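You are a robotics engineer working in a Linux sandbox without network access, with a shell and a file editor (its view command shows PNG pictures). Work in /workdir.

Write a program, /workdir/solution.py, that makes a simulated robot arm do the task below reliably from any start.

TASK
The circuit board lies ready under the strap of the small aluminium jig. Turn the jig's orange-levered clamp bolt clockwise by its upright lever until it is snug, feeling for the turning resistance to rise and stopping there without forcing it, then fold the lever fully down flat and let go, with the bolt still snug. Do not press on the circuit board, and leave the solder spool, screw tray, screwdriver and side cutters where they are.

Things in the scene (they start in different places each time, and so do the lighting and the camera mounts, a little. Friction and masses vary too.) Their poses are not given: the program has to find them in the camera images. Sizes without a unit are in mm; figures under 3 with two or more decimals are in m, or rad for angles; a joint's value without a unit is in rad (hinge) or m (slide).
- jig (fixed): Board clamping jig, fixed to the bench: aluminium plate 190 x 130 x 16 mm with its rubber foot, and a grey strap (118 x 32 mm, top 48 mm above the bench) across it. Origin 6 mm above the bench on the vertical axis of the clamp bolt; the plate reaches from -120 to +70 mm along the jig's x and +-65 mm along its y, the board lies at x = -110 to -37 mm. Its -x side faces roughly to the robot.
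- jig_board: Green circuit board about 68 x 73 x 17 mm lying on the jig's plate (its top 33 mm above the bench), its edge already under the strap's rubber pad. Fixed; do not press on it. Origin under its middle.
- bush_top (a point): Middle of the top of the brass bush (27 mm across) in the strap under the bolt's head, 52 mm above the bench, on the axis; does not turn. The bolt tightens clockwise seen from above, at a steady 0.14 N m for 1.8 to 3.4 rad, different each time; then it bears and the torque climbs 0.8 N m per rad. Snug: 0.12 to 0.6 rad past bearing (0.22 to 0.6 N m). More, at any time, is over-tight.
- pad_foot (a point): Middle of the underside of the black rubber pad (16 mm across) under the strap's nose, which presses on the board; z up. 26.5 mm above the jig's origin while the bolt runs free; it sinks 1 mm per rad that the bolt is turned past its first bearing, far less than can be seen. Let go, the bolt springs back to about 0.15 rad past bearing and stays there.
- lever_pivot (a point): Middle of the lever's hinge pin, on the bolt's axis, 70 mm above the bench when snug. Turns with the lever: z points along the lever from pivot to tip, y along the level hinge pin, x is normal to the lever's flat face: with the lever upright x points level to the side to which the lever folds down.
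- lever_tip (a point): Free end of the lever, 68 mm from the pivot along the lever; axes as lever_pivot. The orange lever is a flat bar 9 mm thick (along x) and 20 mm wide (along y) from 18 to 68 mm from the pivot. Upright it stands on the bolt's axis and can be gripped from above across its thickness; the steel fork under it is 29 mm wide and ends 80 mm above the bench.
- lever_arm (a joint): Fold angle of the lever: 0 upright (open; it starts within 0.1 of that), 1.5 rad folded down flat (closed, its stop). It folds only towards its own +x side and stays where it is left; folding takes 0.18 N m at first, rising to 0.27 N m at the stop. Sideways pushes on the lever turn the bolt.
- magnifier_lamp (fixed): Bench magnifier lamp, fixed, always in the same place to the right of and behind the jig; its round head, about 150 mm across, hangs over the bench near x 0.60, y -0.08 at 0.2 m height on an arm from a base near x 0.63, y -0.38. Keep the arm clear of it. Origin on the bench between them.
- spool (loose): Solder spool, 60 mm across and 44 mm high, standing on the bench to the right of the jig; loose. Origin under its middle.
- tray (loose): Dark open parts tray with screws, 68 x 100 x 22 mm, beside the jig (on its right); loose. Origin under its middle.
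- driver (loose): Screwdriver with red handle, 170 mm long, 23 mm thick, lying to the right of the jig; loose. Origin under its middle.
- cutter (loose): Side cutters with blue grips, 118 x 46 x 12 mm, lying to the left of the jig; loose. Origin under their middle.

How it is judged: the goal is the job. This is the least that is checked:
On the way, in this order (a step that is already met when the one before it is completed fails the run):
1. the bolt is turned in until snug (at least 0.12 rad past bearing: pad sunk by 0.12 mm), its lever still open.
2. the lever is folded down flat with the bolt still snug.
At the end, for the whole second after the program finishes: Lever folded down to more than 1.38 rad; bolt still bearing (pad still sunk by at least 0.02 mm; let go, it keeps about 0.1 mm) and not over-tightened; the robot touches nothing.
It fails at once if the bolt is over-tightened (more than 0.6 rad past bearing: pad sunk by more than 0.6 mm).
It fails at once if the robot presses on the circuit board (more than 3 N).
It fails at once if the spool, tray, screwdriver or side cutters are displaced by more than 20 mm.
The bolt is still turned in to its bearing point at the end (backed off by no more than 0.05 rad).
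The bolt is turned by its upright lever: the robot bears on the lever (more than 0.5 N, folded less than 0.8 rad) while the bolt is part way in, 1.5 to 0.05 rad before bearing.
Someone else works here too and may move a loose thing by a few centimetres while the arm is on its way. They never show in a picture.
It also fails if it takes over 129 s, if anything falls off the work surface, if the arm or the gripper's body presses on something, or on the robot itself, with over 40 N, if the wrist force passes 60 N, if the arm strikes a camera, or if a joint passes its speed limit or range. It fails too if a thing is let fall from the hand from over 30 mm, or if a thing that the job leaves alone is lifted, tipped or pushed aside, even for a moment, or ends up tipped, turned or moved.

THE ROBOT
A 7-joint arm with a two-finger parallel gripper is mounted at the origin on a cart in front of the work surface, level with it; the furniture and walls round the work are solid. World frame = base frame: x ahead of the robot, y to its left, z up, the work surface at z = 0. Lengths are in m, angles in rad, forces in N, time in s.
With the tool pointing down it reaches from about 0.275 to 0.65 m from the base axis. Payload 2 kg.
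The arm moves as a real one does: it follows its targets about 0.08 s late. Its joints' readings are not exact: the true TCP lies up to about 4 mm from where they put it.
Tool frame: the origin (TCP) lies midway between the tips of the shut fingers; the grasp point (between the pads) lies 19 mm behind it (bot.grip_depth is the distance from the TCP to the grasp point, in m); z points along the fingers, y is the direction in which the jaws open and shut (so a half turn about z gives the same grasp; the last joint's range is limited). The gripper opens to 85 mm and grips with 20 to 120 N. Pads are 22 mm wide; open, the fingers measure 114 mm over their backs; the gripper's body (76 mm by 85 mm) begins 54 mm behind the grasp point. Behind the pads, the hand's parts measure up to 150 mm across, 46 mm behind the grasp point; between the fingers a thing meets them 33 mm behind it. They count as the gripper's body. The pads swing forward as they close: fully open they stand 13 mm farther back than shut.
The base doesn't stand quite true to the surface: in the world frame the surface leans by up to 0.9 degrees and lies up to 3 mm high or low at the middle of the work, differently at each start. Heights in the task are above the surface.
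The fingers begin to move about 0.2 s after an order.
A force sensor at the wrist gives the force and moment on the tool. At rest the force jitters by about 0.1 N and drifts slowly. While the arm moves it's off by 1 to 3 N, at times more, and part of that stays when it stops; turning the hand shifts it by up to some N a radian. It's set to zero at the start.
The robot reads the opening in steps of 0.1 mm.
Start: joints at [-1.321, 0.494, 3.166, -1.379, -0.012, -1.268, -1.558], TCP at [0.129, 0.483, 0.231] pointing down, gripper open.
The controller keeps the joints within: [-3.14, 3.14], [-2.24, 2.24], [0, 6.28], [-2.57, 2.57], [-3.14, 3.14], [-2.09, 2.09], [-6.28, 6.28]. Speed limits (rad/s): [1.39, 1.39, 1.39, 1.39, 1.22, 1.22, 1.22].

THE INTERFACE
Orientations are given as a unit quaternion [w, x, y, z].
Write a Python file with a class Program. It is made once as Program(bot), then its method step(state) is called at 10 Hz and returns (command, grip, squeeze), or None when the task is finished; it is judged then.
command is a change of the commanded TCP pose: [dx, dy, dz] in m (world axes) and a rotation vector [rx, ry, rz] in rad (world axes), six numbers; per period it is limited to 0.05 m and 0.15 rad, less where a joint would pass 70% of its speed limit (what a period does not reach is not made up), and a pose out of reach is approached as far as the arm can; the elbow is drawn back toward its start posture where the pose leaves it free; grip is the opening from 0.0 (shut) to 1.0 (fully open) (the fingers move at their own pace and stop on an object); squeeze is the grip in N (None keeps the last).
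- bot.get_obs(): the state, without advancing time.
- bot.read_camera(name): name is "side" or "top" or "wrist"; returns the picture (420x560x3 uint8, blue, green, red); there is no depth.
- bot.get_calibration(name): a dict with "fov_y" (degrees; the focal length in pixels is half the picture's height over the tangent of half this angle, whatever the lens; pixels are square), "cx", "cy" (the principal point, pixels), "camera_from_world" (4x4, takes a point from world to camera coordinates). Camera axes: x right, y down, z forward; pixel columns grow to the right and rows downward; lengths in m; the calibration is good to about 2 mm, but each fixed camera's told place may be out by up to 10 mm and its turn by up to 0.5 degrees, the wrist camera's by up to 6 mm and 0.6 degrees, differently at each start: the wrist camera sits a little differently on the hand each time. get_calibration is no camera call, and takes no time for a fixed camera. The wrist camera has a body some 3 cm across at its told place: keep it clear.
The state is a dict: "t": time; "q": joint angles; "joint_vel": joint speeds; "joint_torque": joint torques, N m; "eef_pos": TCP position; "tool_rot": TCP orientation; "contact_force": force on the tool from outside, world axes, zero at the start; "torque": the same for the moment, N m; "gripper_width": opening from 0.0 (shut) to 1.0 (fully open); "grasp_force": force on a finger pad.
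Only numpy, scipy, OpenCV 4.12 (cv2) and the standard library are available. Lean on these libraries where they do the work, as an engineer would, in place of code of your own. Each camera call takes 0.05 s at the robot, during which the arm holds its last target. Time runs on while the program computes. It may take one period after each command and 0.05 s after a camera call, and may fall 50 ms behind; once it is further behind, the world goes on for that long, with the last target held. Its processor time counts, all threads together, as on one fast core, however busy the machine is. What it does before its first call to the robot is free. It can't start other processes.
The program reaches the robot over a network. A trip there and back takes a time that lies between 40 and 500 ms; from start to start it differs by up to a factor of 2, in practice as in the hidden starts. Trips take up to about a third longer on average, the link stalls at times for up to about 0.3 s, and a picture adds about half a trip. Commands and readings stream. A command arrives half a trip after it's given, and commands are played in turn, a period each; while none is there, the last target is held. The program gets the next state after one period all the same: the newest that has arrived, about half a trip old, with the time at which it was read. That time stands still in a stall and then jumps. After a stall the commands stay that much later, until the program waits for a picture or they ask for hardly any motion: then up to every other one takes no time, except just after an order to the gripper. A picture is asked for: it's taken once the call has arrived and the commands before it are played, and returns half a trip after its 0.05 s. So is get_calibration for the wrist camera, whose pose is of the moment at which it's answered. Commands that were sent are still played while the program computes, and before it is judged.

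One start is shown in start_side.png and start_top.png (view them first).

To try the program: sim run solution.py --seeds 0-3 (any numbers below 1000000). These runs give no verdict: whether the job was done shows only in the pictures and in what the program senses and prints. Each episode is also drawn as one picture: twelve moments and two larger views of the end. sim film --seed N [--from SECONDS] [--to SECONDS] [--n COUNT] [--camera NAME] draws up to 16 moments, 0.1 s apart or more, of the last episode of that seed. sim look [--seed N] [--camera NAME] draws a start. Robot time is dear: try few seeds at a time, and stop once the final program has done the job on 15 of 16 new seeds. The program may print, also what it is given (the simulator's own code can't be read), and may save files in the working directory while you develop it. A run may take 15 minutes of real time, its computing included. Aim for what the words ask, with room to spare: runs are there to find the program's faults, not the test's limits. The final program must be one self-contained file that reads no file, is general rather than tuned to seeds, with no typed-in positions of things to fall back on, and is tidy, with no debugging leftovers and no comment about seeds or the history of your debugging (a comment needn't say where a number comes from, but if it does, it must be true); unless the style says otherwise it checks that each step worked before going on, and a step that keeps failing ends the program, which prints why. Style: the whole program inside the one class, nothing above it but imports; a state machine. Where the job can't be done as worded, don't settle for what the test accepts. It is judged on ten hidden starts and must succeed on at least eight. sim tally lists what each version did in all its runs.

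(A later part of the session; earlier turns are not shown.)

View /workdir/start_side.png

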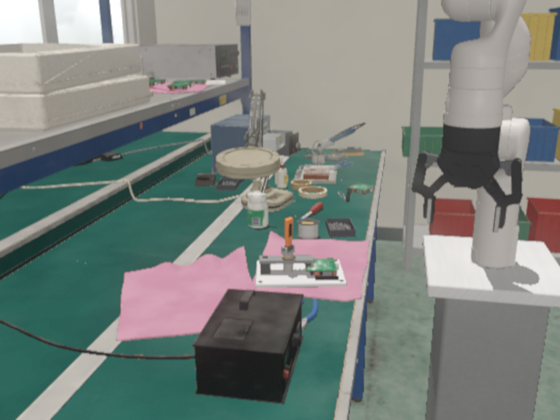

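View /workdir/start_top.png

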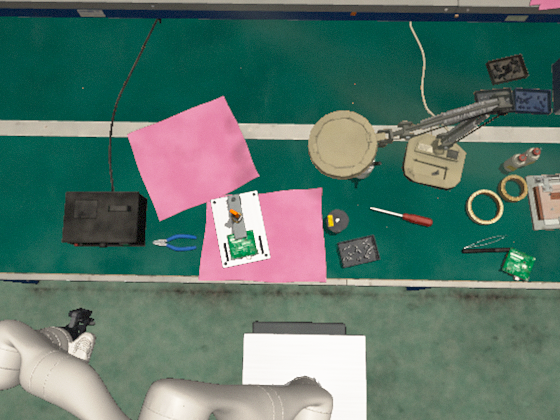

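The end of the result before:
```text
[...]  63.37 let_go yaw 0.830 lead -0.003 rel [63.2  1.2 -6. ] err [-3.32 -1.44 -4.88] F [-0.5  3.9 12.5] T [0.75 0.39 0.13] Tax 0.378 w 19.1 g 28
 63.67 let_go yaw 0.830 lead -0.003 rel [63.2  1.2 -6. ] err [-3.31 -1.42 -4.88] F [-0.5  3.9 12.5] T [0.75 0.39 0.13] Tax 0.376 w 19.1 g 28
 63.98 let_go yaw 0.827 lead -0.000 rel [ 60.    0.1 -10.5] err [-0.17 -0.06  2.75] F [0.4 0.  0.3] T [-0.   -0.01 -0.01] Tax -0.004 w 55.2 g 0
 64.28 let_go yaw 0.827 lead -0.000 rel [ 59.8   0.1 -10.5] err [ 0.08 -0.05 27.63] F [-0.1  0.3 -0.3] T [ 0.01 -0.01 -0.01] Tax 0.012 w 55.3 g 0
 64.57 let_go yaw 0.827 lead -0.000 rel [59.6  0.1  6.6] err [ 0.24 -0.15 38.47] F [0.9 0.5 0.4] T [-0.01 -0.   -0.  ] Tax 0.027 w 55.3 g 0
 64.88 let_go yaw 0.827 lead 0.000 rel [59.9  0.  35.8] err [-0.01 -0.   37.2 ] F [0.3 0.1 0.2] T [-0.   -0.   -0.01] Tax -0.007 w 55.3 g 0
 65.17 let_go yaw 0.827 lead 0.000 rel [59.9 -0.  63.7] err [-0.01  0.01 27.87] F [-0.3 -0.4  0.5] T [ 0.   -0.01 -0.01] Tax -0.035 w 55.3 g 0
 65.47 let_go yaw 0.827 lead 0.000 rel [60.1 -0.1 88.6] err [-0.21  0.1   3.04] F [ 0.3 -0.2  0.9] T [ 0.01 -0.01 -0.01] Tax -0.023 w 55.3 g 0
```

View /workdir/pics/film_2_0.png

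```bash
cd /workdir; cat > dev/v3.py <<'E'
import pickle,glob,cv2,sys,numpy as np
log,sh=pickle.load(open(sorted(glob.glob('dev/d/r_*'))[int(sys.argv[1])],'rb'))
W=[s[1] for s in sh if s[0]=='wrist'][-3:]
cv2.imwrite('dev/a.png',np.hstack([cv2.resize(w[100:340,160:400],None,fx=2.4,fy=2.4,interpolation=cv2.INTER_CUBIC) for w in W]))
E
python3 dev/v3.py -1; sim film --seed 0 --from 44 --to 66 --n 8 --camera side
```

View /workdir/dev/a.png

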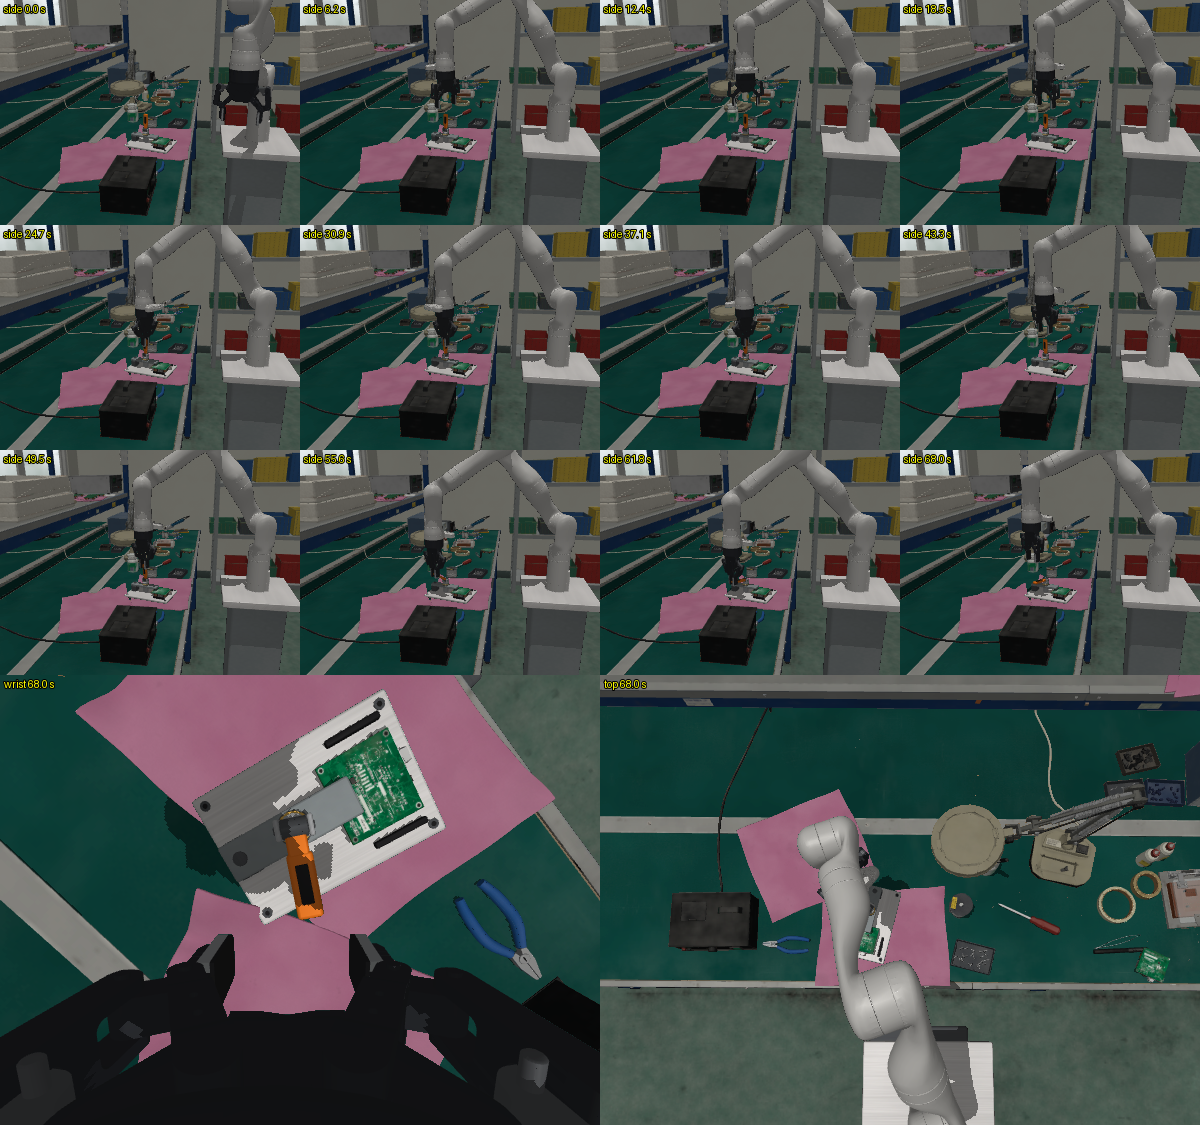

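```text
picture: /workdir/pics/part_0_0.png
```

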